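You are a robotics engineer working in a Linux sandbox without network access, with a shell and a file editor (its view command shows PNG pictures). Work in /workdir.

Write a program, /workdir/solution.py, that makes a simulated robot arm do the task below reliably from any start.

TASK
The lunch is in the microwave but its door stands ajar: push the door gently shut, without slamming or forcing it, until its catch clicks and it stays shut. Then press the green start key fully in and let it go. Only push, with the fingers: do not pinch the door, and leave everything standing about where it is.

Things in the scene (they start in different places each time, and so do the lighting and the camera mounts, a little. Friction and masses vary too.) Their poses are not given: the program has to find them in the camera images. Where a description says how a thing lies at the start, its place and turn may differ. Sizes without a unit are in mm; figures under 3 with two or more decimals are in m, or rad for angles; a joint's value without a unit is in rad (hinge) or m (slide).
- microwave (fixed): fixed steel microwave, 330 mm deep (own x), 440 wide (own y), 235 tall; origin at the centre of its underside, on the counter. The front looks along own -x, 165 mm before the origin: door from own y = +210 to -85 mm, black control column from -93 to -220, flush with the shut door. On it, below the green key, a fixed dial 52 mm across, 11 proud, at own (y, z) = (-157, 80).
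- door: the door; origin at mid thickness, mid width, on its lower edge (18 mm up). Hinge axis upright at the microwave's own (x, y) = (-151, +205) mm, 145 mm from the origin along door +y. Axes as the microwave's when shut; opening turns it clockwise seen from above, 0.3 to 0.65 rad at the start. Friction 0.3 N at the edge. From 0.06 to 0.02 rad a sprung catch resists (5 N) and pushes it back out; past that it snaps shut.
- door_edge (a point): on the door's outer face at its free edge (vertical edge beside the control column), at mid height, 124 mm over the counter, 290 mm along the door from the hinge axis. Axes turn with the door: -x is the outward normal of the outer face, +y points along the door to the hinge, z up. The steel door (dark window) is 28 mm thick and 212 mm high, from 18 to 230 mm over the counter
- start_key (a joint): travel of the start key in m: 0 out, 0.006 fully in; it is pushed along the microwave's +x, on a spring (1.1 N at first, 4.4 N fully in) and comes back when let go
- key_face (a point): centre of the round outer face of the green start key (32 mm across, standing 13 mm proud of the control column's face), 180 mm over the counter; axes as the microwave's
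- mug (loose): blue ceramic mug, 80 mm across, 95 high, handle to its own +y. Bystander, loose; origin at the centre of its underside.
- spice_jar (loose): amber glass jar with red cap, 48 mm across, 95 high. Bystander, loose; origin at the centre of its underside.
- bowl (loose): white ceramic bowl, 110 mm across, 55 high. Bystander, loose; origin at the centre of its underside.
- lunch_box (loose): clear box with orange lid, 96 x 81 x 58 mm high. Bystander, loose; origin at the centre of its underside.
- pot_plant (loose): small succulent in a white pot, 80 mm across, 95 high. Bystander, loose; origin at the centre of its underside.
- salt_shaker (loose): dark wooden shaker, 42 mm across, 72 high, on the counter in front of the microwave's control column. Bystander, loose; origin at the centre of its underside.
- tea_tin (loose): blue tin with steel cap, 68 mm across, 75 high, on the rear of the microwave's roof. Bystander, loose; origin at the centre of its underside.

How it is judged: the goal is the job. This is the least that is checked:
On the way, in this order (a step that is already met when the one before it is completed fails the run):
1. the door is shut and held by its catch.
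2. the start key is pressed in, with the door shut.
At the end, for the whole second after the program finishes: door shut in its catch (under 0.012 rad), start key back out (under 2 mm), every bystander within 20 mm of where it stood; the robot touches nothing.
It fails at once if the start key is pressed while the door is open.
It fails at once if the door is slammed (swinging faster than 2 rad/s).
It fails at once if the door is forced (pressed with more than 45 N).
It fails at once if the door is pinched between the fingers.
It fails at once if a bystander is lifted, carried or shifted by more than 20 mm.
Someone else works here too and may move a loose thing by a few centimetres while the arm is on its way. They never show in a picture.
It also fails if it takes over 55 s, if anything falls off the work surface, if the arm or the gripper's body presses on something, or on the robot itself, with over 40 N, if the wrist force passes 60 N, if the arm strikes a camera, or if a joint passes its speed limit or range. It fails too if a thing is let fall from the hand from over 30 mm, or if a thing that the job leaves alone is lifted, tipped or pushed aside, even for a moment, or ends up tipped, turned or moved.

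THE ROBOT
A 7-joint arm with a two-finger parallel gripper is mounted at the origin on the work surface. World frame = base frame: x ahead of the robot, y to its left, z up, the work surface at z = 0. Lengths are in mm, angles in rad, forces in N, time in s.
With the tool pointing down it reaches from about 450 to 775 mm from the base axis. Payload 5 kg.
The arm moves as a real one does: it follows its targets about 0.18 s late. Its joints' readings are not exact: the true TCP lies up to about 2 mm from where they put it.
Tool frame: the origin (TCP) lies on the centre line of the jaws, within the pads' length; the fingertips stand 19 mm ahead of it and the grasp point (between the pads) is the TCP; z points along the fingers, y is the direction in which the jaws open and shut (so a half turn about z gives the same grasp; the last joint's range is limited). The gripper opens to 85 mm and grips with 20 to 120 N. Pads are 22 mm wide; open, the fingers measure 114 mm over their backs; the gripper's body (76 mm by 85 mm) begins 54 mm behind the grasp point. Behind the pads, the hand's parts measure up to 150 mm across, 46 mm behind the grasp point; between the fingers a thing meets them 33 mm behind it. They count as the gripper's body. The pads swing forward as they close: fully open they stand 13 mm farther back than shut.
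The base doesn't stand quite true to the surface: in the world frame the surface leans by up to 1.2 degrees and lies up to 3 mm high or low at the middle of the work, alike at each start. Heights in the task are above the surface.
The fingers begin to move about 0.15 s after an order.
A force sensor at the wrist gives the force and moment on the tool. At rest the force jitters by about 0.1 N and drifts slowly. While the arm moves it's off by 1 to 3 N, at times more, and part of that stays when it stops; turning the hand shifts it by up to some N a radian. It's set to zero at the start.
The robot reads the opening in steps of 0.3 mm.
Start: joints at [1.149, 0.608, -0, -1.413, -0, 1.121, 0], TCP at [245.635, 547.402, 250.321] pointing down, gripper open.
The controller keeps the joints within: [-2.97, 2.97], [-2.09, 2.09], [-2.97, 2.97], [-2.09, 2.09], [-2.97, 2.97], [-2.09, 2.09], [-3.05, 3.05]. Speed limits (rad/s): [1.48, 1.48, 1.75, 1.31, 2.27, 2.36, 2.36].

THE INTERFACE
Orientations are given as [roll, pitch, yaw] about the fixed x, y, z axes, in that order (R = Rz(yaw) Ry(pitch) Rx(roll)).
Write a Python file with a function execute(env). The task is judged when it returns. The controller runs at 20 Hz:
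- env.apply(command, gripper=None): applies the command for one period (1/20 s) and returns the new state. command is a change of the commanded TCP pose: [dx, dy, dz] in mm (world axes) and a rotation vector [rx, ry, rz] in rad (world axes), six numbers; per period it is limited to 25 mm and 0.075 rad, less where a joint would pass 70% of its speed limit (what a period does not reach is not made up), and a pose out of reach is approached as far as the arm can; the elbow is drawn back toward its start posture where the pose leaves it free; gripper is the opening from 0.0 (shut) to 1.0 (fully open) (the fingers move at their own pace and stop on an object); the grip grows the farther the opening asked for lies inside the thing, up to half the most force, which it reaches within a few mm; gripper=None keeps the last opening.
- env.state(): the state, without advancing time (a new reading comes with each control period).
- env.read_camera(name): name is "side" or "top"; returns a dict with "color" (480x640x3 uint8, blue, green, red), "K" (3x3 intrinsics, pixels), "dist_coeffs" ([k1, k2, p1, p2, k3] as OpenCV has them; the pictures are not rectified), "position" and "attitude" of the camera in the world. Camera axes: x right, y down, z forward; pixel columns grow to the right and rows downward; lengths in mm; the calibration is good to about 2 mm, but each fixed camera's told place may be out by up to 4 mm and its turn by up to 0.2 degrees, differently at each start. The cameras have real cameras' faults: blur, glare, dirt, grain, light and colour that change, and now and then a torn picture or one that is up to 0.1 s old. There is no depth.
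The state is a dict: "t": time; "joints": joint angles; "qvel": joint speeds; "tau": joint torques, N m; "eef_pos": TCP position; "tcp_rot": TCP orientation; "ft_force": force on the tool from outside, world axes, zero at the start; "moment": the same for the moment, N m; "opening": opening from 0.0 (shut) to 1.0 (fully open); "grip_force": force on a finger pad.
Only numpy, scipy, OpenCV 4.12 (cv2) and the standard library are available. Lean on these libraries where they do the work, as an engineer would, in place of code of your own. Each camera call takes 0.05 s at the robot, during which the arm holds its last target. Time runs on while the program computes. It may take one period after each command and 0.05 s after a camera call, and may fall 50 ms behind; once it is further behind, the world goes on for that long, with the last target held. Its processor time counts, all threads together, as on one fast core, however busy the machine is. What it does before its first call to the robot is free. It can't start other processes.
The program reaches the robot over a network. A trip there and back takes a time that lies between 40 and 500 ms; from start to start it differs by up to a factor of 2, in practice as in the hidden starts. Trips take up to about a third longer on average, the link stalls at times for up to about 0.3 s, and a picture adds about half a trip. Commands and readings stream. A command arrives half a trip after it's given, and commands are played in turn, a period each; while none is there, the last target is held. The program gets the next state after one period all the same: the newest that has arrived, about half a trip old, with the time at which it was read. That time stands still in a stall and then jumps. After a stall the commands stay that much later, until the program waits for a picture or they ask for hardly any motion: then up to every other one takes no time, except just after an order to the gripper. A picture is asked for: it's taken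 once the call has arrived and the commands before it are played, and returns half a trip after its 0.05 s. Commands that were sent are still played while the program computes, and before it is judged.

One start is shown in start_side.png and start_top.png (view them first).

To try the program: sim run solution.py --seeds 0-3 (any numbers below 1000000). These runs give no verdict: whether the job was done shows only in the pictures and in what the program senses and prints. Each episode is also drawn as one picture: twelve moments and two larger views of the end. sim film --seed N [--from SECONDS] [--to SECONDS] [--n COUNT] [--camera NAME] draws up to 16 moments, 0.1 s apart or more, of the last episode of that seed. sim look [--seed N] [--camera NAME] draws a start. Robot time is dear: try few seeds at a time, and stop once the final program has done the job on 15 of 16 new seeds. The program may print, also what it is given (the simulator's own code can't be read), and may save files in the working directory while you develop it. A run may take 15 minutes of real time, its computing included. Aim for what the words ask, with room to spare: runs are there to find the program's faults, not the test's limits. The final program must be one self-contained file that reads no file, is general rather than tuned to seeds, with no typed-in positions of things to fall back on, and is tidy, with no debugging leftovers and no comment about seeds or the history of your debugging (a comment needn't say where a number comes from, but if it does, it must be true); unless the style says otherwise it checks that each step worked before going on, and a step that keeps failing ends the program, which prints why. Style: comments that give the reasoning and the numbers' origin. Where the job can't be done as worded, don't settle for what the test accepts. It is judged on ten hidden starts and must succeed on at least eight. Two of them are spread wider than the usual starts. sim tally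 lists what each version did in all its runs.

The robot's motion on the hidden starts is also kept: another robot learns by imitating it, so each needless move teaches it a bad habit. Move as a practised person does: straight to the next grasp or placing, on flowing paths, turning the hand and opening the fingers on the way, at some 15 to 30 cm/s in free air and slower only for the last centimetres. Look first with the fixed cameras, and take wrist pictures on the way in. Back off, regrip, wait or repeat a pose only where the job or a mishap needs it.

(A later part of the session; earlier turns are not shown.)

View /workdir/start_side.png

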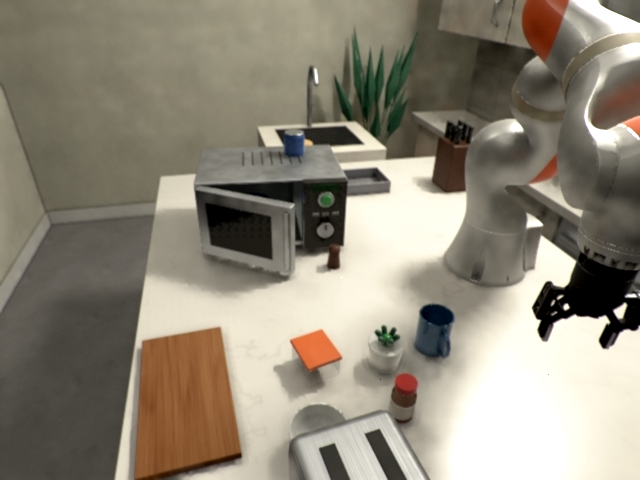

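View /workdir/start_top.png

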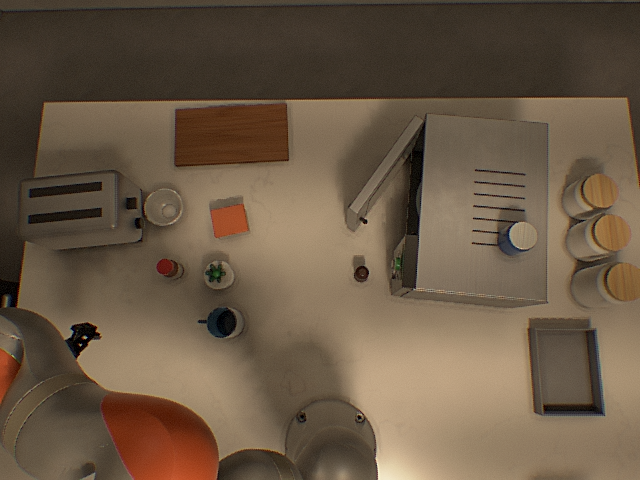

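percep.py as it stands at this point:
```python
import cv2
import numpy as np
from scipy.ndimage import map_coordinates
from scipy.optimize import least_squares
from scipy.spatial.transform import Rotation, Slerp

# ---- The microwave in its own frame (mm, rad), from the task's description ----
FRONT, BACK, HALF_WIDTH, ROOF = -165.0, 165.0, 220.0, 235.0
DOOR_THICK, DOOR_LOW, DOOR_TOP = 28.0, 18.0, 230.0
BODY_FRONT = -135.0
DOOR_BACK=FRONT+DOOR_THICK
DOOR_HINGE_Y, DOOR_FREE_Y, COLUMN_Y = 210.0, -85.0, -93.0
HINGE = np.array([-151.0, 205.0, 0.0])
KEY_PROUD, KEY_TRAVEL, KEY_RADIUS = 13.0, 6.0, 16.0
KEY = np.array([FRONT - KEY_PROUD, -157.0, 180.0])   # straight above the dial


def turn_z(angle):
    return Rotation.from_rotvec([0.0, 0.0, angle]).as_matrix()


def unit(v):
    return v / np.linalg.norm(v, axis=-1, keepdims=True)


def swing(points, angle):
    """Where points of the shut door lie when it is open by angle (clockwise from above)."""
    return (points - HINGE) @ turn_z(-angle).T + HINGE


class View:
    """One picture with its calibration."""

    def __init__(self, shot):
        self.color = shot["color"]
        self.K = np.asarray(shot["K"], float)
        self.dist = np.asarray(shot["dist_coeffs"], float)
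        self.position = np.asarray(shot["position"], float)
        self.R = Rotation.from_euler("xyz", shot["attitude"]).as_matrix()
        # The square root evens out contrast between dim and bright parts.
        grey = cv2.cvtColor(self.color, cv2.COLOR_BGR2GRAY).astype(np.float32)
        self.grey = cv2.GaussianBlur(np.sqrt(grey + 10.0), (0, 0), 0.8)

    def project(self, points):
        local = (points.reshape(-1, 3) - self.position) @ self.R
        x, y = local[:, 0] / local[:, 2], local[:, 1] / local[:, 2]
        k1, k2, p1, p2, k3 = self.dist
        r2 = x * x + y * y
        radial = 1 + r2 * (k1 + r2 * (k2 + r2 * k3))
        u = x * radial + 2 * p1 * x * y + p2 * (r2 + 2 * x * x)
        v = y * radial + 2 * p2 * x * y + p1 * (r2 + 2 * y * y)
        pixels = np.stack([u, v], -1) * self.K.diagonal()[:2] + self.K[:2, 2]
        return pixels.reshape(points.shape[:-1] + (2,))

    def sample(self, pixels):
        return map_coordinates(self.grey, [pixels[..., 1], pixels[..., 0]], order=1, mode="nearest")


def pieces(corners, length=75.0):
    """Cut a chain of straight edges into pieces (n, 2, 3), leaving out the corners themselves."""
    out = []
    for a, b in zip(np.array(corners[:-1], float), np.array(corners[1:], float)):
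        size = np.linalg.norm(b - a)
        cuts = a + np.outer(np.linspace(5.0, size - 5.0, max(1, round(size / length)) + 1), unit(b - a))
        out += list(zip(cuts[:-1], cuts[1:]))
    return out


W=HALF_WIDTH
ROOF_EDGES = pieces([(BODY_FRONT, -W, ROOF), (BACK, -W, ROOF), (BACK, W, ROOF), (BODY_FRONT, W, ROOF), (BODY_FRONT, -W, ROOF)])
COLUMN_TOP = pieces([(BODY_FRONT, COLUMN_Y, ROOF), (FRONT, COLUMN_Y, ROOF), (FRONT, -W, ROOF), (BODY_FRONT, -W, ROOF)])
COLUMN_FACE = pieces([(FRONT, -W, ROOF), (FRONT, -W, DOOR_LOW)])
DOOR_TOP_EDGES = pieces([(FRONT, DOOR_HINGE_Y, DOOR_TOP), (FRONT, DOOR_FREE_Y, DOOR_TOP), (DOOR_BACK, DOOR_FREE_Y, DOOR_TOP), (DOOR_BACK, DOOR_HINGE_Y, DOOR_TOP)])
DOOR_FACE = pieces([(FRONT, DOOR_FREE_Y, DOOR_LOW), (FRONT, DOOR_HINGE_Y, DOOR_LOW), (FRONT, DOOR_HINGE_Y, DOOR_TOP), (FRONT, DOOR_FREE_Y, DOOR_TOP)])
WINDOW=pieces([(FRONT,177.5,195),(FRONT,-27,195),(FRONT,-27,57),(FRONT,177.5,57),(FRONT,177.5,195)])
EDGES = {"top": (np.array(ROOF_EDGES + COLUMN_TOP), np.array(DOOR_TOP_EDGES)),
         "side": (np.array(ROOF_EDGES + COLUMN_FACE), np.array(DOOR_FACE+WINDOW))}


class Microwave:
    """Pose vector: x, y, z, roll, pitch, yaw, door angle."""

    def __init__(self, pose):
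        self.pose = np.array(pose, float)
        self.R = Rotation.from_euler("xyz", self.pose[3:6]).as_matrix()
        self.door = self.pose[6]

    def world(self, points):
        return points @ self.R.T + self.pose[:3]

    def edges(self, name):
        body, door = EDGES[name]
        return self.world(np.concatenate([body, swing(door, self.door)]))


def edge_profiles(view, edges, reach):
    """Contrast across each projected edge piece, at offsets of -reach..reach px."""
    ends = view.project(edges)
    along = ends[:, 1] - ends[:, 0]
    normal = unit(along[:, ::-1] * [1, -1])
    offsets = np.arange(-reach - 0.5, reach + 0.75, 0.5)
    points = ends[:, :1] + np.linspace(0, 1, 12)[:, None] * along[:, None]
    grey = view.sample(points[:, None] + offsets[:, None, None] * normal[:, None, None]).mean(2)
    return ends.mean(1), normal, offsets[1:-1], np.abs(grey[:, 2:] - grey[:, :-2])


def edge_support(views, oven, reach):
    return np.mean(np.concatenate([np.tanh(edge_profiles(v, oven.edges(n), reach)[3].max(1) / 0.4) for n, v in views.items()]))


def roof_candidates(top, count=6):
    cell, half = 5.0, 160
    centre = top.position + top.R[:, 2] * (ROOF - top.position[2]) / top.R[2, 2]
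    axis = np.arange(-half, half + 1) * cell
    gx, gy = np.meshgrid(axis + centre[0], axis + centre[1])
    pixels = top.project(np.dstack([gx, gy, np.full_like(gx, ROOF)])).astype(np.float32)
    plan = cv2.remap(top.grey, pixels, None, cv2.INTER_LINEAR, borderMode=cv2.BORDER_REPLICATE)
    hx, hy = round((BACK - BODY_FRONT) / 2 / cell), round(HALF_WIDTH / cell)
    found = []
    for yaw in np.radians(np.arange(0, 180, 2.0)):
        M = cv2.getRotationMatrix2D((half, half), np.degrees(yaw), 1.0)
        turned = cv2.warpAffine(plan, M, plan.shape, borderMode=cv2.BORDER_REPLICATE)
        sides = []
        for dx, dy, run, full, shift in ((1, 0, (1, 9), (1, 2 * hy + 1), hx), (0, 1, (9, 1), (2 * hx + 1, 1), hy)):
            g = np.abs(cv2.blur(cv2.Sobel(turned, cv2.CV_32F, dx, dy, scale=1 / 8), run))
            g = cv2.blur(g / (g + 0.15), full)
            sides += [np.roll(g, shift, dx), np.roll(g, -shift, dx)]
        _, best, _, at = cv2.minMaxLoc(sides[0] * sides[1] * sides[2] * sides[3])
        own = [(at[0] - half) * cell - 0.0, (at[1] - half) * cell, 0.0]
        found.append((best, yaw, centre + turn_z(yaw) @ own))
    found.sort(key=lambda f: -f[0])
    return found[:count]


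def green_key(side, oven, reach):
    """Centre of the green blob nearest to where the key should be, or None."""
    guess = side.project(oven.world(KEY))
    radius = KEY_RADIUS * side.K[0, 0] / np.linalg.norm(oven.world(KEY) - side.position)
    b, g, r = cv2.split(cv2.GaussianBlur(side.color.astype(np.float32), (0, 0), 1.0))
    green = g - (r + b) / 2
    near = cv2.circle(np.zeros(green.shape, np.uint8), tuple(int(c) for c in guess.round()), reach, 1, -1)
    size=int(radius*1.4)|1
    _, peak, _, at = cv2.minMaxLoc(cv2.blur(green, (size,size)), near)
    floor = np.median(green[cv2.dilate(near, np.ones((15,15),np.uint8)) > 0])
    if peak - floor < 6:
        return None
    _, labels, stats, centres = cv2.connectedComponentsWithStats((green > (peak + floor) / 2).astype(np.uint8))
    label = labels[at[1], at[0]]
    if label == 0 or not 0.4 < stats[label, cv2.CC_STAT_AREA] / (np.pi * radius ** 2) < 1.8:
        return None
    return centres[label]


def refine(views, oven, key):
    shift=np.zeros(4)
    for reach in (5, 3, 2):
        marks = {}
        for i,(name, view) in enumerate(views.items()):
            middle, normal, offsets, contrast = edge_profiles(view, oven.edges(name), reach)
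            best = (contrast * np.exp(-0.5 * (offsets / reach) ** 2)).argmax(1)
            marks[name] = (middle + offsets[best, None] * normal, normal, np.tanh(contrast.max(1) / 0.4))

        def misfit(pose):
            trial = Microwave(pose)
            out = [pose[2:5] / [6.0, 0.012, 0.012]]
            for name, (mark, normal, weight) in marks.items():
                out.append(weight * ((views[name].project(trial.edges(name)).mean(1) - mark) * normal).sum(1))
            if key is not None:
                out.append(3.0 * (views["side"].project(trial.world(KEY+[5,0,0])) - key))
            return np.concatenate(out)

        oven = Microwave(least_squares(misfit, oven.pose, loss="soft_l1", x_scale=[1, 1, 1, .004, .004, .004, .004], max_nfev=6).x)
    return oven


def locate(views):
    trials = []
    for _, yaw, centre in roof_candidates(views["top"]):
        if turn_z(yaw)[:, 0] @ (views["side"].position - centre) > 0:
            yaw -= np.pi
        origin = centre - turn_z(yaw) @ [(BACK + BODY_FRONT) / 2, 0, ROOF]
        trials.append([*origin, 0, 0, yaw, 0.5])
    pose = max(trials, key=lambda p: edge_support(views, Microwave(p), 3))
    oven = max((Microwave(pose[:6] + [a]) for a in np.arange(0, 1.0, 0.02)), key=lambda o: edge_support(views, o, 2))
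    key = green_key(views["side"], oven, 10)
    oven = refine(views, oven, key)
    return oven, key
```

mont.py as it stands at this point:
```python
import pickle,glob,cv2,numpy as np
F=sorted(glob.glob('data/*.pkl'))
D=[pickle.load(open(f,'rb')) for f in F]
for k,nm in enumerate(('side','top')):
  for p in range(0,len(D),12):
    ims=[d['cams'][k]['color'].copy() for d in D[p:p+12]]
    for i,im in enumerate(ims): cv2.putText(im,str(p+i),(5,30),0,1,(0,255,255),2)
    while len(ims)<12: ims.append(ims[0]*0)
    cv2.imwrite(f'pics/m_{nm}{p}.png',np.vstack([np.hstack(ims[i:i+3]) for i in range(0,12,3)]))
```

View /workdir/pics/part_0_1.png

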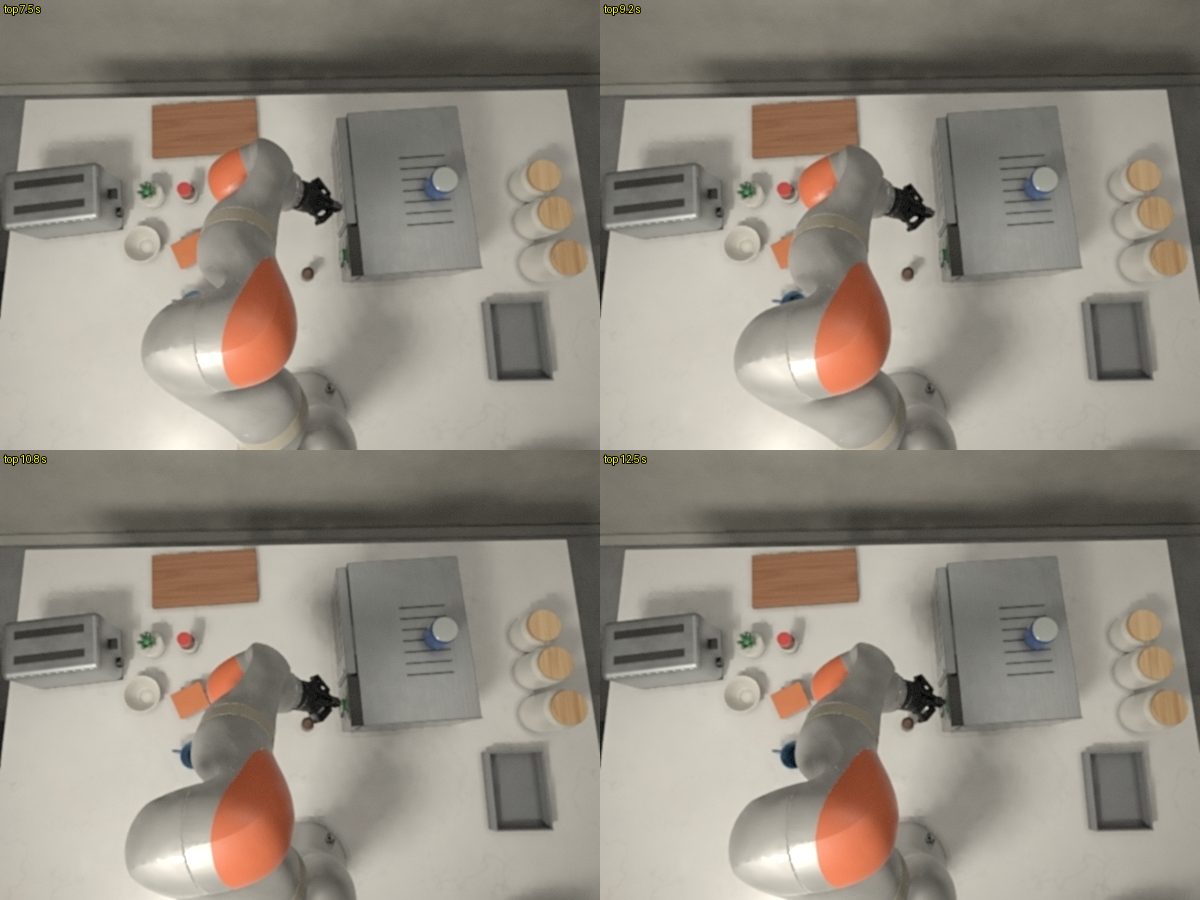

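```bash
cd /workdir; cat > solution.py <<'E'
"""Push the microwave's door shut, then press its start key.

1. Fit the microwave's known outline to both fixed cameras: pose and door angle.
2. With the fingers shut (so nothing can be pinched), sweep to the door and push it round.
3. Feel the way through the catch. Its force hump tells where the front lies to about a
   millimetre, which the cameras cannot, so the shut door is never pressed against its stop.
4. See that the door stayed shut, press the key to its stop, and draw back.

The hand stays some 70 mm or more above the tallest loose thing on the counter (95 mm) and in
front of the roof, so it does not matter where those things stand or whether they are moved.
Units: mm, rad, N, s.
"""
import cv2
import numpy as np
from scipy.interpolate import CubicHermiteSpline
from scipy.ndimage import map_coordinates, median_filter
from scipy.optimize import least_squares
from scipy.signal import find_peaks, peak_widths
from scipy.spatial.transform import Rotation, Slerp

# ---- The microwave in its own frame, from the task's description ----
FRONT, BACK, HALF_WIDTH, ROOF = -165.0, 165.0, 220.0, 235.0
DOOR_BACK, DOOR_LOW, DOOR_TOP = FRONT + 28.0, 18.0, 230.0
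DOOR_HINGE_Y, DOOR_FREE_Y, COLUMN_Y = 210.0, -85.0, -93.0
HINGE = np.array([-151.0, 205.0, 0.0])
KEY_PROUD, KEY_TRAVEL, KEY_RADIUS = 13.0, 6.0, 16.0
KEY = np.array([FRONT - KEY_PROUD, -157.0, 180.0])   # straight above the dial
# ---- Measured in rectified pictures ----
ROOF_FRONT = -135.0
WINDOW_Y, WINDOW_Z = (177.5, -27.0), (57.0, 195.0)

# Push 250 mm from the hinge, inside the trim strip (seen at y = -72), and so near the top that
# only the pads are level with the door: the wider parts of the hand pass above it.
PUSH = np.array([FRONT, -45.0, 208.0])
# The catch resists from 0.06 to 0.02 rad: at the push point, from 15 to 5 mm before shut.
CATCH_MIDDLE = 10.5      # middle of that force hump to the shut face, measured by touch
CLICK_GAP = 2.5          # stop halfway between the snap (5 mm) and the door's hard stop
CAMERA_ERROR = 8.0       # 4 mm of place and 0.2 degrees of turn at 1.1 m

# ---- The arm ----
PERIOD = 0.05
# The edge of the shut fingertips that leads when the hand is tilted (tool frame):
# 19 mm ahead of the TCP, half a pad's width to one side.
TIP = np.array([-11.0, 0.0, 19.0])
# Shoulder height and wrist-to-TCP length; with links of 420 and 400 mm they give the start pose.
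SHOULDER, WRIST_TO_TCP = np.array([0.0, 0.0, 360.0]), 280.0
# Shoulder-to-wrist distance: the elbow's limit is at 412 mm and the straight arm at 820 mm.
WRIST_NEAR, WRIST_FAR = 460.0, 755.0
AIR_SPEED, HOP_SPEED = 250.0, 170.0
SWING_SPEED = 80.0       # 0.32 rad/s of the door: a sixth of a slam
FEEL_SPEED = 12.0        # force readings trail commands by about 0.27 s, here 3 mm
CRAWL_SPEED = 2.5        # against a hard stop the arm builds up some 14 N per mm commanded
ACCELERATION = 400.0
STOP_FORCE = 9.0         # clearly more than the catch (6 N at the push point) or the key (4.4 N)
BUMP_FORCE = 18.0        # far above the sensor's error in motion, far below the 40 N allowed
TRIES = 3


class StepFailed(Exception):
    """A step could not be done; the message says why."""


# ======================================== Geometry ========================================

def unit(v):
    return v / np.linalg.norm(v, axis=-1, keepdims=True)


def turn_z(angle):
    return Rotation.from_rotvec([0.0, 0.0, angle]).as_matrix()


def swing(points, angle):
    """Where points of the shut door lie when it is open by angle (clockwise from above)."""
    return (points - HINGE) @ turn_z(-angle).T + HINGE


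def bezier(a, b, c, d):
    t = np.linspace(0, 1, 60)[:, None]
    return (1 - t) ** 3 * a + 3 * (1 - t) ** 2 * t * b + 3 * (1 - t) * t ** 2 * c + t ** 3 * d


def pieces(*corners):
    """Cut a chain of edges into pieces of about 75 mm, (n, 2, 3), sparing the blurred corners."""
    corners = np.array(corners, float)
    out = []
    for a, b in zip(corners[:-1], corners[1:]):
        length = np.linalg.norm(b - a)
        steps = np.linspace(5.0, length - 5.0, max(1, round(length / 75.0)) + 1)
        cuts = a + np.outer(steps, unit(b - a))
        out += zip(cuts[:-1], cuts[1:])
    return np.array(out)


ROOF_EDGES = pieces((ROOF_FRONT, -HALF_WIDTH, ROOF), (BACK, -HALF_WIDTH, ROOF),
                    (BACK, HALF_WIDTH, ROOF), (ROOF_FRONT, HALF_WIDTH, ROOF),
                    (ROOF_FRONT, -HALF_WIDTH, ROOF))
COLUMN_TOP = pieces((ROOF_FRONT, COLUMN_Y, ROOF), (FRONT, COLUMN_Y, ROOF),
                    (FRONT, -HALF_WIDTH, ROOF), (ROOF_FRONT, -HALF_WIDTH, ROOF))
COLUMN_SIDE = pieces((FRONT, -HALF_WIDTH, ROOF), (FRONT, -HALF_WIDTH, DOOR_LOW))
DOOR_RIM = pieces((FRONT, DOOR_HINGE_Y, DOOR_TOP), (FRONT, DOOR_FREE_Y, DOOR_TOP),
                  (DOOR_BACK, DOOR_FREE_Y, DOOR_TOP), (DOOR_BACK, DOOR_HINGE_Y, DOOR_TOP))
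DOOR_FACE = pieces((FRONT, DOOR_FREE_Y, DOOR_LOW), (FRONT, DOOR_HINGE_Y, DOOR_LOW),
                   (FRONT, DOOR_HINGE_Y, DOOR_TOP), (FRONT, DOOR_FREE_Y, DOOR_TOP))
WINDOW = pieces(*[(FRONT, WINDOW_Y[i], WINDOW_Z[j])
                  for i, j in ((0, 0), (0, 1), (1, 1), (1, 0), (0, 0))])
# The edges that each camera sees.
BODY_EDGES = {"top": np.concatenate([ROOF_EDGES, COLUMN_TOP]),
              "side": np.concatenate([ROOF_EDGES, COLUMN_SIDE])}
DOOR_EDGES = {"top": DOOR_RIM, "side": np.concatenate([DOOR_FACE, WINDOW])}


class Microwave:
    """The microwave at a pose: x, y, z, roll, pitch, yaw, door angle."""

    def __init__(self, pose):
        self.pose = np.array(pose, float)
        self.R = Rotation.from_euler("xyz", self.pose[3:6]).as_matrix()
        self.inward = self.R[:, 0]
        self.door = self.pose[6]

    def with_door(self, angle):
        return Microwave([*self.pose[:6], angle])

    def world(self, points):
        return points @ self.R.T + self.pose[:3]

    def depth(self, point):
        """How far a world point lies behind the plane of the front (negative: before it)."""
        return (point - self.pose[:3]) @ self.inward - FRONT

    def moved_in(self, distance):
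        return Microwave([*(self.pose[:3] + distance * self.inward), *self.pose[3:]])

    def door_edges(self, camera):
        return self.world(swing(DOOR_EDGES[camera], self.door))

    def edges(self, camera):
        return np.concatenate([self.world(BODY_EDGES[camera]), self.door_edges(camera)])


# ========================================= Vision =========================================

class View:
    """One picture with its calibration."""

    def __init__(self, shot):
        self.color = shot["color"]
        self.K = np.asarray(shot["K"], float)
        self.dist = np.asarray(shot["dist_coeffs"], float)
        self.position = np.asarray(shot["position"], float)
        self.R = Rotation.from_euler("xyz", shot["attitude"]).as_matrix()
        # The square root evens out contrast and grain between dim and bright parts.
        grey = cv2.cvtColor(self.color, cv2.COLOR_BGR2GRAY).astype(np.float32)
        self.grey = cv2.GaussianBlur(np.sqrt(grey + 10.0), (0, 0), 0.8)

    def project(self, points):
        local = (points.reshape(-1, 3) - self.position) @ self.R
        pixels = cv2.projectPoints(local, np.zeros(3), np.zeros(3), self.K, self.dist)[0]
        return pixels.reshape(points.shape[:-1] + (2,))

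    def profiles(self, edges, reach):
        """For each edge piece: its middle and normal in the picture, offsets up to reach px
        along the normal, and the contrast there. Averaging along the piece removes the grain."""
        ends = self.project(edges)
        along = ends[:, 1] - ends[:, 0]
        normal = unit(along[:, ::-1] * [1, -1])
        offsets = np.arange(-reach - 0.5, reach + 0.75, 0.5)
        line = ends[:, :1] + np.linspace(0, 1, 12)[:, None] * along[:, None]
        at = line[:, None] + offsets[:, None, None] * normal[:, None, None]
        grey = map_coordinates(self.grey, [at[..., 1], at[..., 0]], order=1, mode="nearest").mean(2)
        return ends.mean(1), normal, offsets[1:-1], np.abs(grey[:, 2:] - grey[:, :-2])

    def support(self, edges, reach):
        """Share of the edge pieces that have a visible edge within reach px."""
        return clearness(self.profiles(edges, reach)[3]).mean()


def clearness(contrast):
    """0 to 1 for each piece. It saturates, so that one glaring edge cannot outvote the rest."""
    return np.tanh(contrast.max(1) / 0.4)


def support(views, oven, reach):
    return np.mean([view.support(oven.edges(name), reach) for name, view in views.items()])


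def roof_candidates(top):
    """The likeliest (yaw, centre) of a roof-sized rectangle, over all of the top view."""
    cell, half = 5.0, 160          # a plan at roof height, 1.6 m square
    centre = top.position + top.R[:, 2] * (ROOF - top.position[2]) / top.R[2, 2]
    axis = np.arange(-half, half + 1) * cell
    # Distortion is smooth, so a coarse grid is projected and then interpolated.
    x, y = np.meshgrid(axis[::8] + centre[0], axis[::8] + centre[1])
    coarse = top.project(np.dstack([x, y, np.full_like(x, ROOF)]))
    fine = np.indices((axis.size, axis.size)) / 8
    u, v = (map_coordinates(coarse[..., k], fine, order=1).astype(np.float32) for k in (0, 1))
    plan = cv2.remap(top.grey, u, v, cv2.INTER_LINEAR, borderMode=cv2.BORDER_REPLICATE)

    hx, hy = round((BACK - ROOF_FRONT) / 2 / cell), round(HALF_WIDTH / cell)
    found = []
    for degrees in range(0, 180, 2):
        turned = cv2.warpAffine(plan, cv2.getRotationMatrix2D((half, half), degrees, 1.0),
                                plan.shape, borderMode=cv2.BORDER_REPLICATE)
        score = 1.0                # a product: all four sides have to be there
        for dx, dy, short, side, away in ((1, 0, (1, 9), (1, 2 * hy + 1), hx),
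                                          (0, 1, (9, 1), (2 * hx + 1, 1), hy)):
            slope = np.abs(cv2.blur(cv2.Sobel(turned, cv2.CV_32F, dx, dy, scale=1 / 8), short))
            edge = cv2.blur(slope / (slope + 0.15), side)
            score = score * np.roll(edge, away, axis=dx) * np.roll(edge, -away, axis=dx)
        _, best, _, at = cv2.minMaxLoc(score)
        yaw = np.radians(degrees)
        found.append((best, yaw, centre + turn_z(yaw) @ [axis[at[0]], axis[at[1]], 0.0]))
    return [f[1:] for f in sorted(found, key=lambda f: -f[0])[:12]]


def green_key(side, oven):
    """Pixel of the key-sized green blob on the control column, or None if there is none."""
    key = oven.world(KEY)
    radius = KEY_RADIUS * side.K[0, 0] / np.linalg.norm(key - side.position)
    b, g, r = cv2.split(cv2.GaussianBlur(side.color.astype(np.float32), (0, 0), 1.0))
    green = g - (r + b) / 2
    guess = tuple(int(c) for c in side.project(key).round())
    near, around = (cv2.circle(np.zeros(green.shape, np.uint8), guess, round(k * radius), 1, -1)
                    for k in (2, 3))
    if not near.any():
        return None
    size = int(1.4 * radius) | 1   # the square that fits into the key's face
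    _, peak, _, at = cv2.minMaxLoc(cv2.blur(green, (size, size)), near)
    # Half way up from the surroundings: this holds whatever the colour of the light.
    level = (peak + np.median(green[around > 0])) / 2
    _, labels, stats, centres = cv2.connectedComponentsWithStats((green > level).astype(np.uint8))
    label = labels[at[1], at[0]]
    fill = stats[label, cv2.CC_STAT_AREA] / (np.pi * radius ** 2)
    return centres[label] if label and 0.4 < fill < 1.8 else None


def refine(views, oven):
    """Fit the pose to the edges near the outline and to the key, narrowing the search."""
    key = green_key(views["side"], oven)
    key_middle = KEY + [KEY_PROUD / 2, 0.0, 0.0]   # the blob takes in the key's green flank too
    for reach in (5, 3, 2):
        marks = {}
        for name, view in views.items():
            middle, normal, offsets, contrast = view.profiles(oven.edges(name), reach)
            best = (contrast * np.exp(-0.5 * (offsets / reach) ** 2)).argmax(1)
            marks[name] = (middle + offsets[best, None] * normal, normal, clearness(contrast))

        def misfit(pose):
            trial = Microwave(pose)
            # It stands on the counter, which is within a few mm and 1.2 degrees of z = 0.
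            out = [pose[2:5] / [6.0, 0.012, 0.012]]
            for name, (mark, normal, weight) in marks.items():
                off = views[name].project(trial.edges(name)).mean(1) - mark
                out.append(weight * (off * normal).sum(1))
            if key is not None:    # a blob's centre is sharper than any one piece of edge
                out.append(3.0 * (views["side"].project(trial.world(key_middle)) - key))
            return np.concatenate(out)

        scale = [1.0] * 3 + [0.004] * 4            # 0.004 rad moves the corners by about 1 mm
        fit = least_squares(misfit, oven.pose, loss="soft_l1", x_scale=scale, max_nfev=5)
        oven = Microwave(fit.x)
    return oven


def fit_microwave(views):
    trials = []
    for yaw, centre in roof_candidates(views["top"]):
        # A rectangle has two fronts: take the one toward the side camera, which shows the door.
        if turn_z(yaw)[:, 0] @ (views["side"].position - centre) > 0:
            yaw -= np.pi
        origin = centre - turn_z(yaw) @ [(BACK + ROOF_FRONT) / 2, 0.0, ROOF]
        trials.append(Microwave([*origin, 0.0, 0.0, yaw, 0.0]))
    oven = max(trials, key=lambda trial: sum(view.support(trial.world(BODY_EDGES[name]), 3)
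                                             for name, view in views.items()))
    oven = max((oven.with_door(angle) for angle in np.arange(0.0, 1.1, 0.02)),
               key=lambda trial: support(views, trial, 2))
    return refine(views, oven)


def find_microwave(env):
    for _ in range(TRIES):
        views = {name: View(env.read_camera(name)) for name in ("top", "side")}
        oven = fit_microwave(views)
        if support(views, oven, 1) > 0.7:
            return oven
    raise StepFailed("the microwave's outline was not found in the pictures")


def seen_door_angle(env, oven):
    """The door's angle in the top view: 0 unless an open door fits clearly better."""
    top = View(env.read_camera("top"))
    # Out of its catch the door is pushed back to 0.06 rad at least.
    angles = np.r_[0.0, np.arange(0.06, 0.8, 0.02)]
    fits = np.array([top.support(oven.with_door(a).door_edges("top"), 2) for a in angles])
    return angles[fits.argmax()] if fits.max() > fits[0] + 0.2 else 0.0


# ========================================= Motion =========================================

class Arm:
    """Moves the leading edge of the shut fingertips. Commands are changes of pose, so the
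    commanded pose is kept here."""

    def __init__(self, env):
        self.env = env
        self.state = env.state()
        self.adopt_measured_pose()

    def adopt_measured_pose(self):
        self.R = Rotation.from_euler("xyz", self.state["tcp_rot"]).as_matrix()
        self.target = self.tip
        self.held = 0

    @property
    def tip(self):
        return self.state["eef_pos"] + Rotation.from_euler("xyz", self.state["tcp_rot"]).apply(TIP)

    def pushing(self, direction):
        """The force with which the hand pushes along direction."""
        return -np.dot(self.state["ft_force"], direction)

    def step(self, target, R=None):
        R = self.R if R is None else R
        shift = (target - R @ TIP) - (self.target - self.R @ TIP)
        turn = Rotation.from_matrix(R @ self.R.T).as_rotvec()
        self.state = self.env.apply(np.r_[shift, turn], gripper=0.0)
        self.target, self.R = target, R

    def follow(self, path, limit, end_speed=0.0, R=None, guarded=True):
        """Run along a path within a speed limit (one for all points, or one for each), turning
        the hand to R on the way. Returns the (tip, force) readings."""
        s = np.r_[0.0, np.cumsum(np.linalg.norm(np.diff(path, axis=0), axis=1))]
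        limit = np.array(np.broadcast_to(limit, s.shape))
        limit[0], limit[-1] = 0.0, end_speed
        # At each point, the highest speed from which every other point's limit can be kept.
        speed = np.sqrt(limit ** 2 + 2 * ACCELERATION * np.abs(s[:, None] - s)).min(1)
        t = np.r_[0.0, np.cumsum(2 * np.diff(s) / (speed[1:] + speed[:-1]))]
        ticks = np.linspace(0.0, t[-1], int(np.ceil(t[-1] / PERIOD)) + 1)[1:]
        turn = Slerp([0, 1], Rotation.from_matrix([self.R, self.R if R is None else R]))
        readings = []
        for done in CubicHermiteSpline(t, s, speed)(ticks):
            share = min(1.0, done / (0.7 * s[-1]))   # turned well before anything is touched
            self.step(np.array([np.interp(done, s, column) for column in path.T]),
                      turn(share ** 2 * (3 - 2 * share)).as_matrix())
            readings.append((self.tip, np.array(self.state["ft_force"])))
            if guarded and np.linalg.norm(self.state["ft_force"]) > BUMP_FORCE:
                self.give_way()
                raise StepFailed("the hand met something on its way")
        return readings

    def give_way(self):
        """Take back at once what was commanded ahead of the hand, and 15 mm more."""
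        goal = self.tip + 15.0 * unit(np.array(self.state["ft_force"]))
        for _ in range(8):
            rest = goal - self.target
            self.step(self.target + rest * 20.0 / max(20.0, np.linalg.norm(rest)))

    def creep(self, direction, distance, lead):
        """Go on by distance, but at most lead ahead of the last reading: a stalled link then
        stops the hand instead of letting it push on blind."""
        room = lead - (self.target - self.tip) @ direction
        before, read_at = self.tip, self.state["t"]
        self.step(self.target + direction * np.clip(room, 0.0, distance))
        if self.state["t"] > read_at:
            resting = np.linalg.norm(self.tip - before) < 0.03
            self.held = self.held + 1 if resting and room < distance / 4 else 0
        if self.held > 10:         # at rest short of the target: a command was cut by a limit
            self.adopt_measured_pose()

    def settle(self):
        """Hold until the readings show that the hand has arrived (a second at most)."""
        for _ in range(20):
            if np.linalg.norm(self.tip - self.target) < 1.0:
                return
            self.step(self.target)


def hand_attitude(oven, tips):
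    """One attitude for the whole job: into the front and 45 degrees down, which lifts the wrist
    clear of the counter, and leant to or from the base just as far as reach at tips demands.
    The jaws' axis lies parallel to the front, so both fingertips meet it together."""
    outward = unit(oven.world(PUSH) * [1, 1, 0])

    def attitude(lean):
        z = unit(unit(oven.inward - oven.R[:, 2]) + lean * outward)
        y = unit(np.cross(oven.inward, z))
        return np.column_stack([np.cross(y, z), y, z])

    def overreach(R):
        reach = np.linalg.norm(tips - R @ (TIP + [0.0, 0.0, WRIST_TO_TCP]) - SHOULDER, axis=1)
        return max(WRIST_NEAR - reach.min(), reach.max() - WRIST_FAR, 0.0)

    return min(map(attitude, sorted(np.arange(-0.9, 0.9, 0.02), key=abs)), key=overreach)


def door_paths(start, oven):
    """The way to just before the open door, and the swing from there to just before the catch."""
    meet = oven.world(swing(PUSH, oven.door + 0.1))            # 25 mm before the door
    catch = oven.world(PUSH - [15.0 + CAMERA_ERROR, 0.0, 0.0])
    chord = catch - meet
    # The way curves in from outside the door's face, and so stays clear of its free edge.
    curve = min(100.0, np.linalg.norm(meet - start) / 2)
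    way = bezier(start, start + (meet - start) * [1 / 3, 1 / 3, 0], meet - curve * unit(chord), meet)
    push = bezier(meet, meet + chord / 3, catch - oven.inward * np.linalg.norm(chord) / 3, catch)
    return way, push


# ========================================= The job =========================================

def catch_middle(depths, forces):
    """Depth of the middle of the catch's force hump once it has risen and fallen, else None.
    Going by the hump's prominence makes the sensor's offset irrelevant."""
    depths = np.maximum.accumulate(depths)
    cell = 0.5
    grid = np.arange(depths[-1], depths[-1] - 20.0, -cell)[::-1]
    force = median_filter(np.interp(grid, depths, forces), 3, mode="nearest")
    # Half the hump's height, and wider than a tap of the swinging door.
    peaks, found = find_peaks(force, prominence=3.0, width=3.0 / cell, rel_height=0.7)
    if not len(peaks):
        return None
    best = found["prominences"].argmax()
    return grid[0] + cell * (found["left_ips"][best] + found["right_ips"][best]) / 2


def shut_door(arm, oven):
    """Push the door through its catch. Returns the microwave with its front as it was felt."""
    way, push = door_paths(arm.target, oven)
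    R = hand_attitude(oven, np.vstack([way[len(way) // 2:], push, oven.world(KEY)]))
    limit = np.r_[np.full(len(way) - 1, AIR_SPEED), np.full(len(push), SWING_SPEED)]
    readings = arm.follow(np.vstack([way[:-1], push]), limit, FEEL_SPEED, R)[-10:]
    depths = [oven.depth(tip) for tip, _ in readings]
    forces = [-force @ oven.inward for _, force in readings]
    idle = np.median(forces)

    front = None
    while front is None or oven.depth(arm.target) < front - CLICK_GAP - 0.01:
        commanded = oven.depth(arm.target)
        if commanded > 2 * CAMERA_ERROR:
            arm.follow(np.linspace(arm.target, arm.target - 50.0 * oven.inward, 20), HOP_SPEED)
            raise StepFailed("the door's catch was not felt where the cameras saw the front")
        distance = FEEL_SPEED * PERIOD
        if front is not None:
            distance = min(distance, front - CLICK_GAP - commanded)
        # Until the shut face could be near, the hand may still be catching up from the swing.
        lead = np.inf if commanded < -CAMERA_ERROR - CLICK_GAP and front is None else 4.0
        arm.creep(oven.inward, distance, lead)
        depths.append(oven.depth(arm.tip))
        forces.append(arm.pushing(oven.inward))
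        if forces[-1] > idle + STOP_FORCE + 2.0:
            # The hump went unnoticed and the door is on its stop: let up at once.
            arm.step(arm.target - 8.0 * oven.inward)
            return oven.moved_in(depths[-1])
        middle = catch_middle(depths, forces)
        if middle is not None:
            front = middle + CATCH_MIDDLE

    # The arm trails its target; turning back now would cut the push short of the snap.
    arm.settle()
    return oven.moved_in(front)


def go_before_key(arm, oven):
    """Hop over the door's trim to 4 mm before the key, arriving square to the front."""
    start, end = arm.target, oven.world(KEY) - 4.0 * oven.inward
    path = bezier(start, start - 55.0 * oven.inward, end - 35.0 * oven.inward, end)
    arm.follow(path, HOP_SPEED, guarded=arm.pushing(oven.inward) < STOP_FORCE)


def press_key(arm, oven):
    """Press until the key's stop is felt; True if it was the key that stopped the hand."""
    bottom = KEY_TRAVEL - KEY_PROUD
    depths, forces = [], []
    idle = None
    while oven.depth(arm.target) < -1.0:           # any deeper and the key has been missed
        if oven.depth(arm.target) < bottom - 1.2:
            arm.creep(oven.inward, FEEL_SPEED * PERIOD, 6.0)
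        else:                                      # slow enough to meet the stop softly
            arm.creep(oven.inward, CRAWL_SPEED * PERIOD, 1.0)
        depths.append(oven.depth(arm.tip))
        forces.append(arm.pushing(oven.inward))
        idle = np.median(forces[:8])               # read before the finger reaches the key
        if forces[-1] > idle + STOP_FORCE:
            # It was the key if it stopped where the pressed key stands, or gave like its spring
            # (2.8 to 3.9 N from 3 to 1 mm before the stop).
            sprung = np.interp(depths[-1] - np.array([3.0, 2.0, 1.0]),
                               np.maximum.accumulate(depths), forces).mean() > idle + 2.0
            return sprung or abs(depths[-1] - bottom) < 2.0
    return False


def draw_back(arm, oven, distance):
    # Unguarded: it begins in contact and only leads away from it.
    path = np.linspace(arm.target, arm.target - distance * oven.inward, 20)
    arm.follow(path, HOP_SPEED, guarded=False)


def do_job(env):
    oven = find_microwave(env)
    arm = Arm(env)

    felt = oven
    for _ in range(TRIES):
        felt = shut_door(arm, felt)
        go_before_key(arm, felt)
        # Pressing with the door open would spoil the job, so look while the hand comes to rest.
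        angle = seen_door_angle(env, oven)
        if angle == 0.0:
            break
        felt = oven.with_door(angle)
        draw_back(arm, oven, 40.0 + 300.0 * angle)   # out beyond the door's free edge
    else:
        raise StepFailed("the door does not stay shut")

    for _ in range(TRIES):
        if press_key(arm, felt):
            break
        draw_back(arm, felt, felt.depth(arm.target) + KEY_PROUD + 6.0)
        arm.settle()
    else:
        raise StepFailed("the start key was not felt to go in")

    draw_back(arm, felt, 40.0)
    arm.settle()


def execute(env):
    try:
        do_job(env)
    except StepFailed as reason:
        print(f"Stopped: {reason}.")
    else:
        print("Done: the door is shut and the start key was pressed and let go.")
E
sed -i 's/from scipy.signal import find_peaks, peak_widths/from scipy.signal import find_peaks/' solution.py
cat > offl.py <<'E'
import pickle,glob,time
from solution import *
cv2.setNumThreads(1)
np.set_printoptions(precision=3,suppress=True,linewidth=200)
D=[pickle.load(open(f,'rb')) for f in sorted(glob.glob('data/*.pkl'))]
rng=np.random.default_rng(0)
def spoil(c,m):
    c=dict(c);im=c['color'].astype(float)
    if m==1: im=im*.35+rng.normal(0,5,im.shape)
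    if m==2: im=cv2.GaussianBlur(im*1.7,(0,0),1.3)
    if m==3: r=rng.integers(130,280); im[r:]=np.roll(im[r:],rng.choice([-15,-6,6,15]),1)
    c['color']=im.clip(0,255).astype(np.uint8);return c
for i,d in enumerate(D):
    s=''
    for m in range(4):
        t=time.process_time()
        V={'side':View(spoil(d['cams'][0],m)),'top':View(spoil(d['cams'][1],m))}
        o=fit_microwave(V)
        if m==0:
            o0=o; wrong=max(support(V,Microwave(o.pose+np.r_[rng.normal(0,40,2),0,0,0,rng.normal(0,.2),0]),1) for _ in range(20))
            s+='%s %.2fs key %d wrong %.2f '%(o.world(KEY),time.process_time()-t,green_key(V['side'],o) is not None,wrong)
        s+='| %.2f e%.1f %.3f '%(support(V,o,1),np.linalg.norm(o.world(KEY)-o0.world(KEY)),o.door-o0.door)
    print(i,s)
E
OMP_NUM_THREADS=1 python3 offl.py
cat > kin.py <<'E'
from solution import *
np.set_printoptions(precision=2,suppress=True,linewidth=200)
ax=np.array([[0,0,1],[0,1,0],[0,0,1],[0,-1,0],[0,0,1],[0,1,0],[0,0,1.]]);ln=[360,0,420,0,400,0,0]
q0=np.array([1.149,.608,0,-1.413,0,1.121,0]);VL=np.array([1.48,1.48,1.75,1.31,2.27,2.36,2.36])
def fk(q):
    R=np.eye(3);p=np.zeros(3);A=[];P=[]
    for i in range(7):
        A.append(R@ax[i]);P.append(p);R=R@cv2.Rodrigues(ax[i]*q[i])[0];p=p+R[:,2]*ln[i]
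    p=p+R[:,2]*280;R=R@np.diag([-1,-1,1.])
    return p,R,np.vstack([np.cross(A,p-np.array(P)).T/300,np.array(A).T])
class Env:
    def __init__(s): s.q=q0.copy();s.p,s.R,_=fk(s.q);s.Q=[s.q];s.T=[]
    def state(s): return dict(t=len(s.Q)*.05,eef_pos=s.p,tcp_rot=Rotation.from_matrix(s.R).as_euler('xyz'),ft_force=np.zeros(3))
    def apply(s,c,gripper=None):
        s.p=s.p+c[:3];s.R=cv2.Rodrigues(c[3:])[0]@s.R
        for k in range(3):
            p,R,J=fk(s.q);Ji=np.linalg.pinv(J)
            s.q=s.q+Ji@np.r_[(s.p-p)/300,cv2.Rodrigues(s.R@R.T)[0].ravel()]+(k==0)*.05*(np.eye(7)-Ji@J)@(q0-s.q)
        s.Q.append(s.q);s.T.append((s.p,s.R));return s.state()
def box(x,y,z0,z1): return np.array([[a,b,c] for a in np.linspace(-x,x,3) for b in np.linspace(-y,y,7) for c in np.linspace(z0,z1,6)])
HAND=np.vstack([box(19,40,-20,-46),box(20,65,-40,-70),box(38,43,-54,-200)])
def dist(P,lo,hi): return np.linalg.norm(np.maximum(0,np.maximum(lo-P,P-hi)),axis=-1).min()
print(Env().state())
for x in (490,580,680):
 for y in (-420,-110):
  for yaw in (-1.4,-1.7,-2.0):
   for th in (.25,.75):
    o=Microwave([x,y,-5,0,0,yaw,th]);e=Env();a=Arm(e)
    way,push=door_paths(a.target,o);R=hand_attitude(o,np.vstack([way[30:],push,o.world(KEY)]))
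    a.follow(np.vstack([way[:-1],push]),np.r_[np.full(59,AIR_SPEED),np.full(60,SWING_SPEED)],12,R)
    n1=len(e.T)
    for i in range(40):a.step(a.target+o.inward*.5)
    go_before_key(a,o)
    for i in range(20):a.step(a.target+o.inward*.5)
    Q=np.array(e.Q);own=lambda P:(P-o.pose[:3])@o.R
    dc=bc=999
    for i,(p,Rr) in enumerate(e.T):
        H=own(HAND@Rr.T+p);tip=own(p+Rr@TIP)
        ang=max(0,min(th,np.arctan2(-(tip[0]+165),205-tip[1]))) if i>n1-45 and tip[1]<100 and np.hypot(tip[0]+151,tip[1]-205)<275 else (th if i<n1 else 0)
        dc=min(dc,dist(swing(H,-ang),[-165,-85,18],[-137,210,230]));bc=min(bc,dist(H,[-165,-220,0],[165,-93,235]),dist(H,[-135,-220,0],[165,220,235]))
    tc=dist(swing(own(way),-th),[-165,-85,18],[-137,210,330])
    print(x,y,yaw,th,'alpha %.0f'%np.degrees(np.arccos(R[:,2]@o.inward)),'vmax %.2f'%(abs(np.diff(Q,axis=0))/.05/VL).max(),'q4 %.2f %.2f q6 %.2f %.2f'%(Q[:,3].min(),Q[:,3].max(),Q[:,5].min(),Q[:,5].max()),'clear door %.0f body %.0f tipway %.0f'%(dc,bc,tc))
E
python3 kin.py
```

```text
0 [ 438.103 -105.245  177.25 ] 0.23s key 1 wrong 0.54 | 0.91 e0.0 0.000 | 0.78 e0.3 -0.001 | 0.81 e0.3 -0.003 | 0.70 e15.5 -0.038 
1 [ 487.92  -101.527  175.022] 0.22s key 1 wrong 0.62 | 0.87 e0.0 0.000 | 0.75 e0.8 0.001 | 0.84 e0.5 -0.000 | 0.80 e18.1 0.025 
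2 [498.65  -31.168 170.795] 0.22s key 1 wrong 0.45 | 0.88 e0.0 0.000 | 0.73 e0.1 -0.000 | 0.78 e0.4 -0.005 | 0.44 e880.9 -0.516 
3 [533.472 -90.878 170.653] 0.22s key 1 wrong 0.55 | 0.88 e0.0 0.000 | 0.72 e1.1 -0.002 | 0.83 e0.8 -0.002 | 0.63 e26.1 -0.137 
4 [503.147  36.895 175.419] 0.21s key 1 wrong 0.56 | 0.93 e0.0 0.000 | 0.83 e0.3 0.001 | 0.78 e2.8 -0.010 | 0.76 e15.7 -0.043 
5 [423.258 -46.695 177.269] 0.20s key 1 wrong 0.54 | 0.93 e0.0 0.000 | 0.81 e0.2 -0.001 | 0.86 e1.6 -0.000 | 0.83 e14.6 -0.122 
6 [424.303 -20.198 176.012] 0.22s key 1 wrong 0.42 | 0.90 e0.0 0.000 | 0.76 e0.4 0.001 | 0.82 e0.6 0.000 | 0.83 e5.5 0.021 
7 [ 466.577 -108.807  174.034] 0.24s key 1 wrong 0.63 | 0.92 e0.0 0.000 | 0.81 e0.3 0.001 | 0.77 e0.4 -0.003 | 0.83 e9.7 -0.022 
8 [429.323 -42.479 179.686] 0.24s key 1 wrong 0.57 | 0.94 e0.0 0.000 | 0.85 e1.0 0.000 | 0.84 e0.3 -0.001 | 0.87 e17.4 -0.014 
9 [488.62  -99.142 169.334] 0.24s key 1 wrong 0.53 | 0.92 e0.0 0.000 | 0.78 e0.7 -0.011 | 0.73 e3.6 -0.392 | 0.67 e38.1 -0.032 
10 [484.878  40.52  176.979] 0.23s key 1 wrong 0.76 | 0.83 e0.0 0.000 | 0.74 e0.8 -0.001 | 0.27 e749.3 -0.428 | 0.68 e37.3 0.018 
11 [ 526.133 -105.739  171.435] 0.24s key 1 wrong 0.49 | 0.91 e0.0 0.000 | 0.76 e0.2 -0.003 | 0.85 e0.6 0.001 | 0.77 e12.9 -0.010 
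12 [445.729 -93.731 177.027] 0.21s key 1 wrong 0.66 | 0.90 e0.0 0.000 | 0.80 e1.0 -0.003 | 0.57 e436.4 -0.622 | 0.76 e4.7 0.010 
13 [490.467 -82.79  179.128] 0.23s key 1 wrong 0.55 | 0.91 e0.0 0.000 | 0.76 e1.1 0.003 | 0.84 e0.9 0.001 | 0.73 e14.1 -0.045 
14 [ 399.681 -183.63   174.719] 0.22s key 1 wrong 0.48 | 0.85 e0.0 0.000 | 0.73 e1.2 0.000 | 0.38 e277.9 -0.448 | 0.70 e7.4 0.008 
15 [504.965  76.57  179.883] 0.24s key 1 wrong 0.50 | 0.92 e0.0 0.000 | 0.81 e2.2 -0.003 | 0.39 e384.3 0.095 | 0.67 e37.0 -0.087 
16 [ 468.961 -182.156  172.026] 0.24s key 1 wrong 0.68 | 0.95 e0.0 0.000 | 0.87 e0.8 0.004 | 0.83 e2.0 0.003 | 0.83 e6.5 0.020 
17 [ 395.092 -144.567  177.226] 0.24s key 1 wrong 0.59 | 0.90 e0.0 0.000 | 0.73 e1.0 -0.007 | 0.83 e0.8 -0.013 | 0.33 e876.6 -0.444 
18 [ 437.902 -141.503  172.832] 0.21s key 1 wrong 0.72 | 0.94 e0.0 0.000 | 0.83 e0.6 0.002 | 0.69 e1.6 -0.007 | 0.75 e40.7 -0.017 
19 [497.86   -7.777 179.608] 0.21s key 1 wrong 0.56 | 0.94 e0.0 0.000 | 0.83 e1.4 0.001 | 0.78 e2.0 0.001 | 0.82 e8.2 -0.005 
{'t': 0.05, 'eef_pos': array([245.62, 547.36, 250.67]), 'tcp_rot': array([3.14, 0.  , 1.15]), 'ft_force': array([0., 0., 0.])}
490 -420 -1.4 0.25 alpha 71 vmax 0.41 q4 -1.96 -1.41 q6 1.05 1.47 clear door 5 body 6 tipway 25
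490 -420 -1.4 0.75 alpha 71 vmax 0.41 q4 -1.96 -1.39 q6 1.05 1.57 clear door 5 body 6 tipway 25
490 -420 -1.7 0.25 alpha 51 vmax 0.40 q4 -1.94 -1.41 q6 1.02 1.53 clear door 19 body 25 tipway 25
490 -420 -1.7 0.75 alpha 51 vmax 0.40 q4 -1.94 -1.03 q6 1.02 1.68 clear door 13 body 25 tipway 25
490 -420 -2.0 0.25 alpha 45 vmax 0.41 q4 -1.80 -1.20 q6 1.06 1.55 clear door 17 body 27 tipway 25
490 -420 -2.0 0.75 alpha 46 vmax 0.38 q4 -1.93 -0.82 q6 0.89 1.55 clear door 1 body 25 tipway 25
490 -110 -1.4 0.25 alpha 50 vmax 0.41 q4 -1.96 -1.23 q6 1.11 1.78 clear door 19 body 26 tipway 25
490 -110 -1.4 0.75 alpha 49 vmax 0.57 q4 -1.99 -0.88 q6 1.12 1.88 clear door 15 body 26 tipway 25
490 -110 -1.7 0.25 alpha 45 vmax 0.35 q4 -1.87 -1.15 q6 1.11 1.68 clear door 17 body 27 tipway 25
490 -110 -1.7 0.75 alpha 47 vmax 0.46 q4 -1.98 -0.81 q6 1.12 1.67 clear door 1 body 24 tipway 25
490 -110 -2.0 0.25 alpha 47 vmax 0.46 q4 -1.57 -0.81 q6 1.12 1.84 clear door 15 body 25 tipway 25
490 -110 -2.0 0.75 alpha 62 vmax 0.47 q4 -1.92 -0.82 q6 0.95 1.42 clear door 0 body 14 tipway 25
580 -420 -1.4 0.25 alpha 57 vmax 0.41 q4 -1.96 -1.41 q6 0.85 1.40 clear door 15 body 22 tipway 25
580 -420 -1.4 0.75 alpha 57 vmax 0.41 q4 -1.96 -1.30 q6 0.85 1.49 clear door 14 body 22 tipway 25
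580 -420 -1.7 0.25 alpha 45 vmax 0.40 q4 -1.91 -1.40 q6 0.83 1.42 clear door 17 body 27 tipway 25
580 -420 -1.7 0.75 alpha 45 vmax 0.40 q4 -1.91 -0.94 q6 0.83 1.52 clear door 5 body 27 tipway 25
580 -420 -2.0 0.25 alpha 45 vmax 0.47 q4 -1.54 -0.81 q6 1.10 1.61 clear door 16 body 26 tipway 25
580 -420 -2.0 0.75 alpha 52 vmax 0.37 q4 -1.93 -0.83 q6 0.57 1.27 clear door 0 body 21 tipway 25
580 -110 -1.4 0.25 alpha 46 vmax 0.38 q4 -1.94 -1.25 q6 1.11 1.59 clear door 21 body 29 tipway 25
580 -110 -1.4 0.75 alpha 45 vmax 0.49 q4 -1.96 -0.81 q6 1.10 1.73 clear door 4 body 29 tipway 25
580 -110 -1.7 0.25 alpha 45 vmax 0.42 q4 -1.64 -0.88 q6 1.12 1.77 clear door 17 body 27 tipway 25
580 -110 -1.7 0.75 alpha 53 vmax 0.43 q4 -1.97 -0.82 q6 0.89 1.44 clear door 0 body 20 tipway 25
580 -110 -2.0 0.25 alpha 56 vmax 0.40 q4 -1.55 -0.81 q6 1.12 1.58 clear door 6 body 18 tipway 25
580 -110 -2.0 0.75 alpha 72 vmax 0.46 q4 -1.92 -0.81 q6 0.66 1.18 clear door 0 body 0 tipway 25
680 -420 -1.4 0.25 alpha 45 vmax 0.41 q4 -1.95 -1.41 q6 0.56 1.29 clear door 17 body 27 tipway 25
680 -420 -1.4 0.75 alpha 45 vmax 0.41 q4 -1.95 -1.27 q6 0.56 1.35 clear door 4 body 27 tipway 25
680 -420 -1.7 0.25 alpha 45 vmax 0.48 q4 -1.59 -0.98 q6 0.96 1.48 clear door 17 body 27 tipway 25
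680 -420 -1.7 0.75 alpha 45 vmax 0.41 q4 -1.84 -0.81 q6 0.59 1.34 clear door 0 body 25 tipway 25
680 -420 -2.0 0.25 alpha 51 vmax 0.46 q4 -1.54 -0.83 q6 0.81 1.32 clear door 9 body 21 tipway 25
680 -420 -2.0 0.75 alpha 61 vmax 0.46 q4 -1.85 -0.68 q6 0.23 1.12 clear door 0 body 15 tipway 25
680 -110 -1.4 0.25 alpha 45 vmax 0.42 q4 -1.76 -1.12 q6 1.06 1.56 clear door 17 body 27 tipway 25
680 -110 -1.4 0.75 alpha 45 vmax 0.39 q4 -1.94 -0.82 q6 0.83 1.50 clear door 1 body 25 tipway 25
680 -110 -1.7 0.25 alpha 49 vmax 0.43 q4 -1.57 -0.82 q6 1.09 1.55 clear door 10 body 22 tipway 25
680 -110 -1.7 0.75 alpha 62 vmax 0.41 q4 -1.95 -0.81 q6 0.53 1.21 clear door 0 body 14 tipway 25
680 -110 -2.0 0.25 alpha 67 vmax 0.38 q4 -1.55 -0.83 q6 0.87 1.27 clear door 0 body 9 tipway 25
680 -110 -2.0 0.75 alpha 75 vmax 1.11 q4 -1.73 -0.22 q6 0.59 1.27 clear door 0 body 0 tipway 25
```

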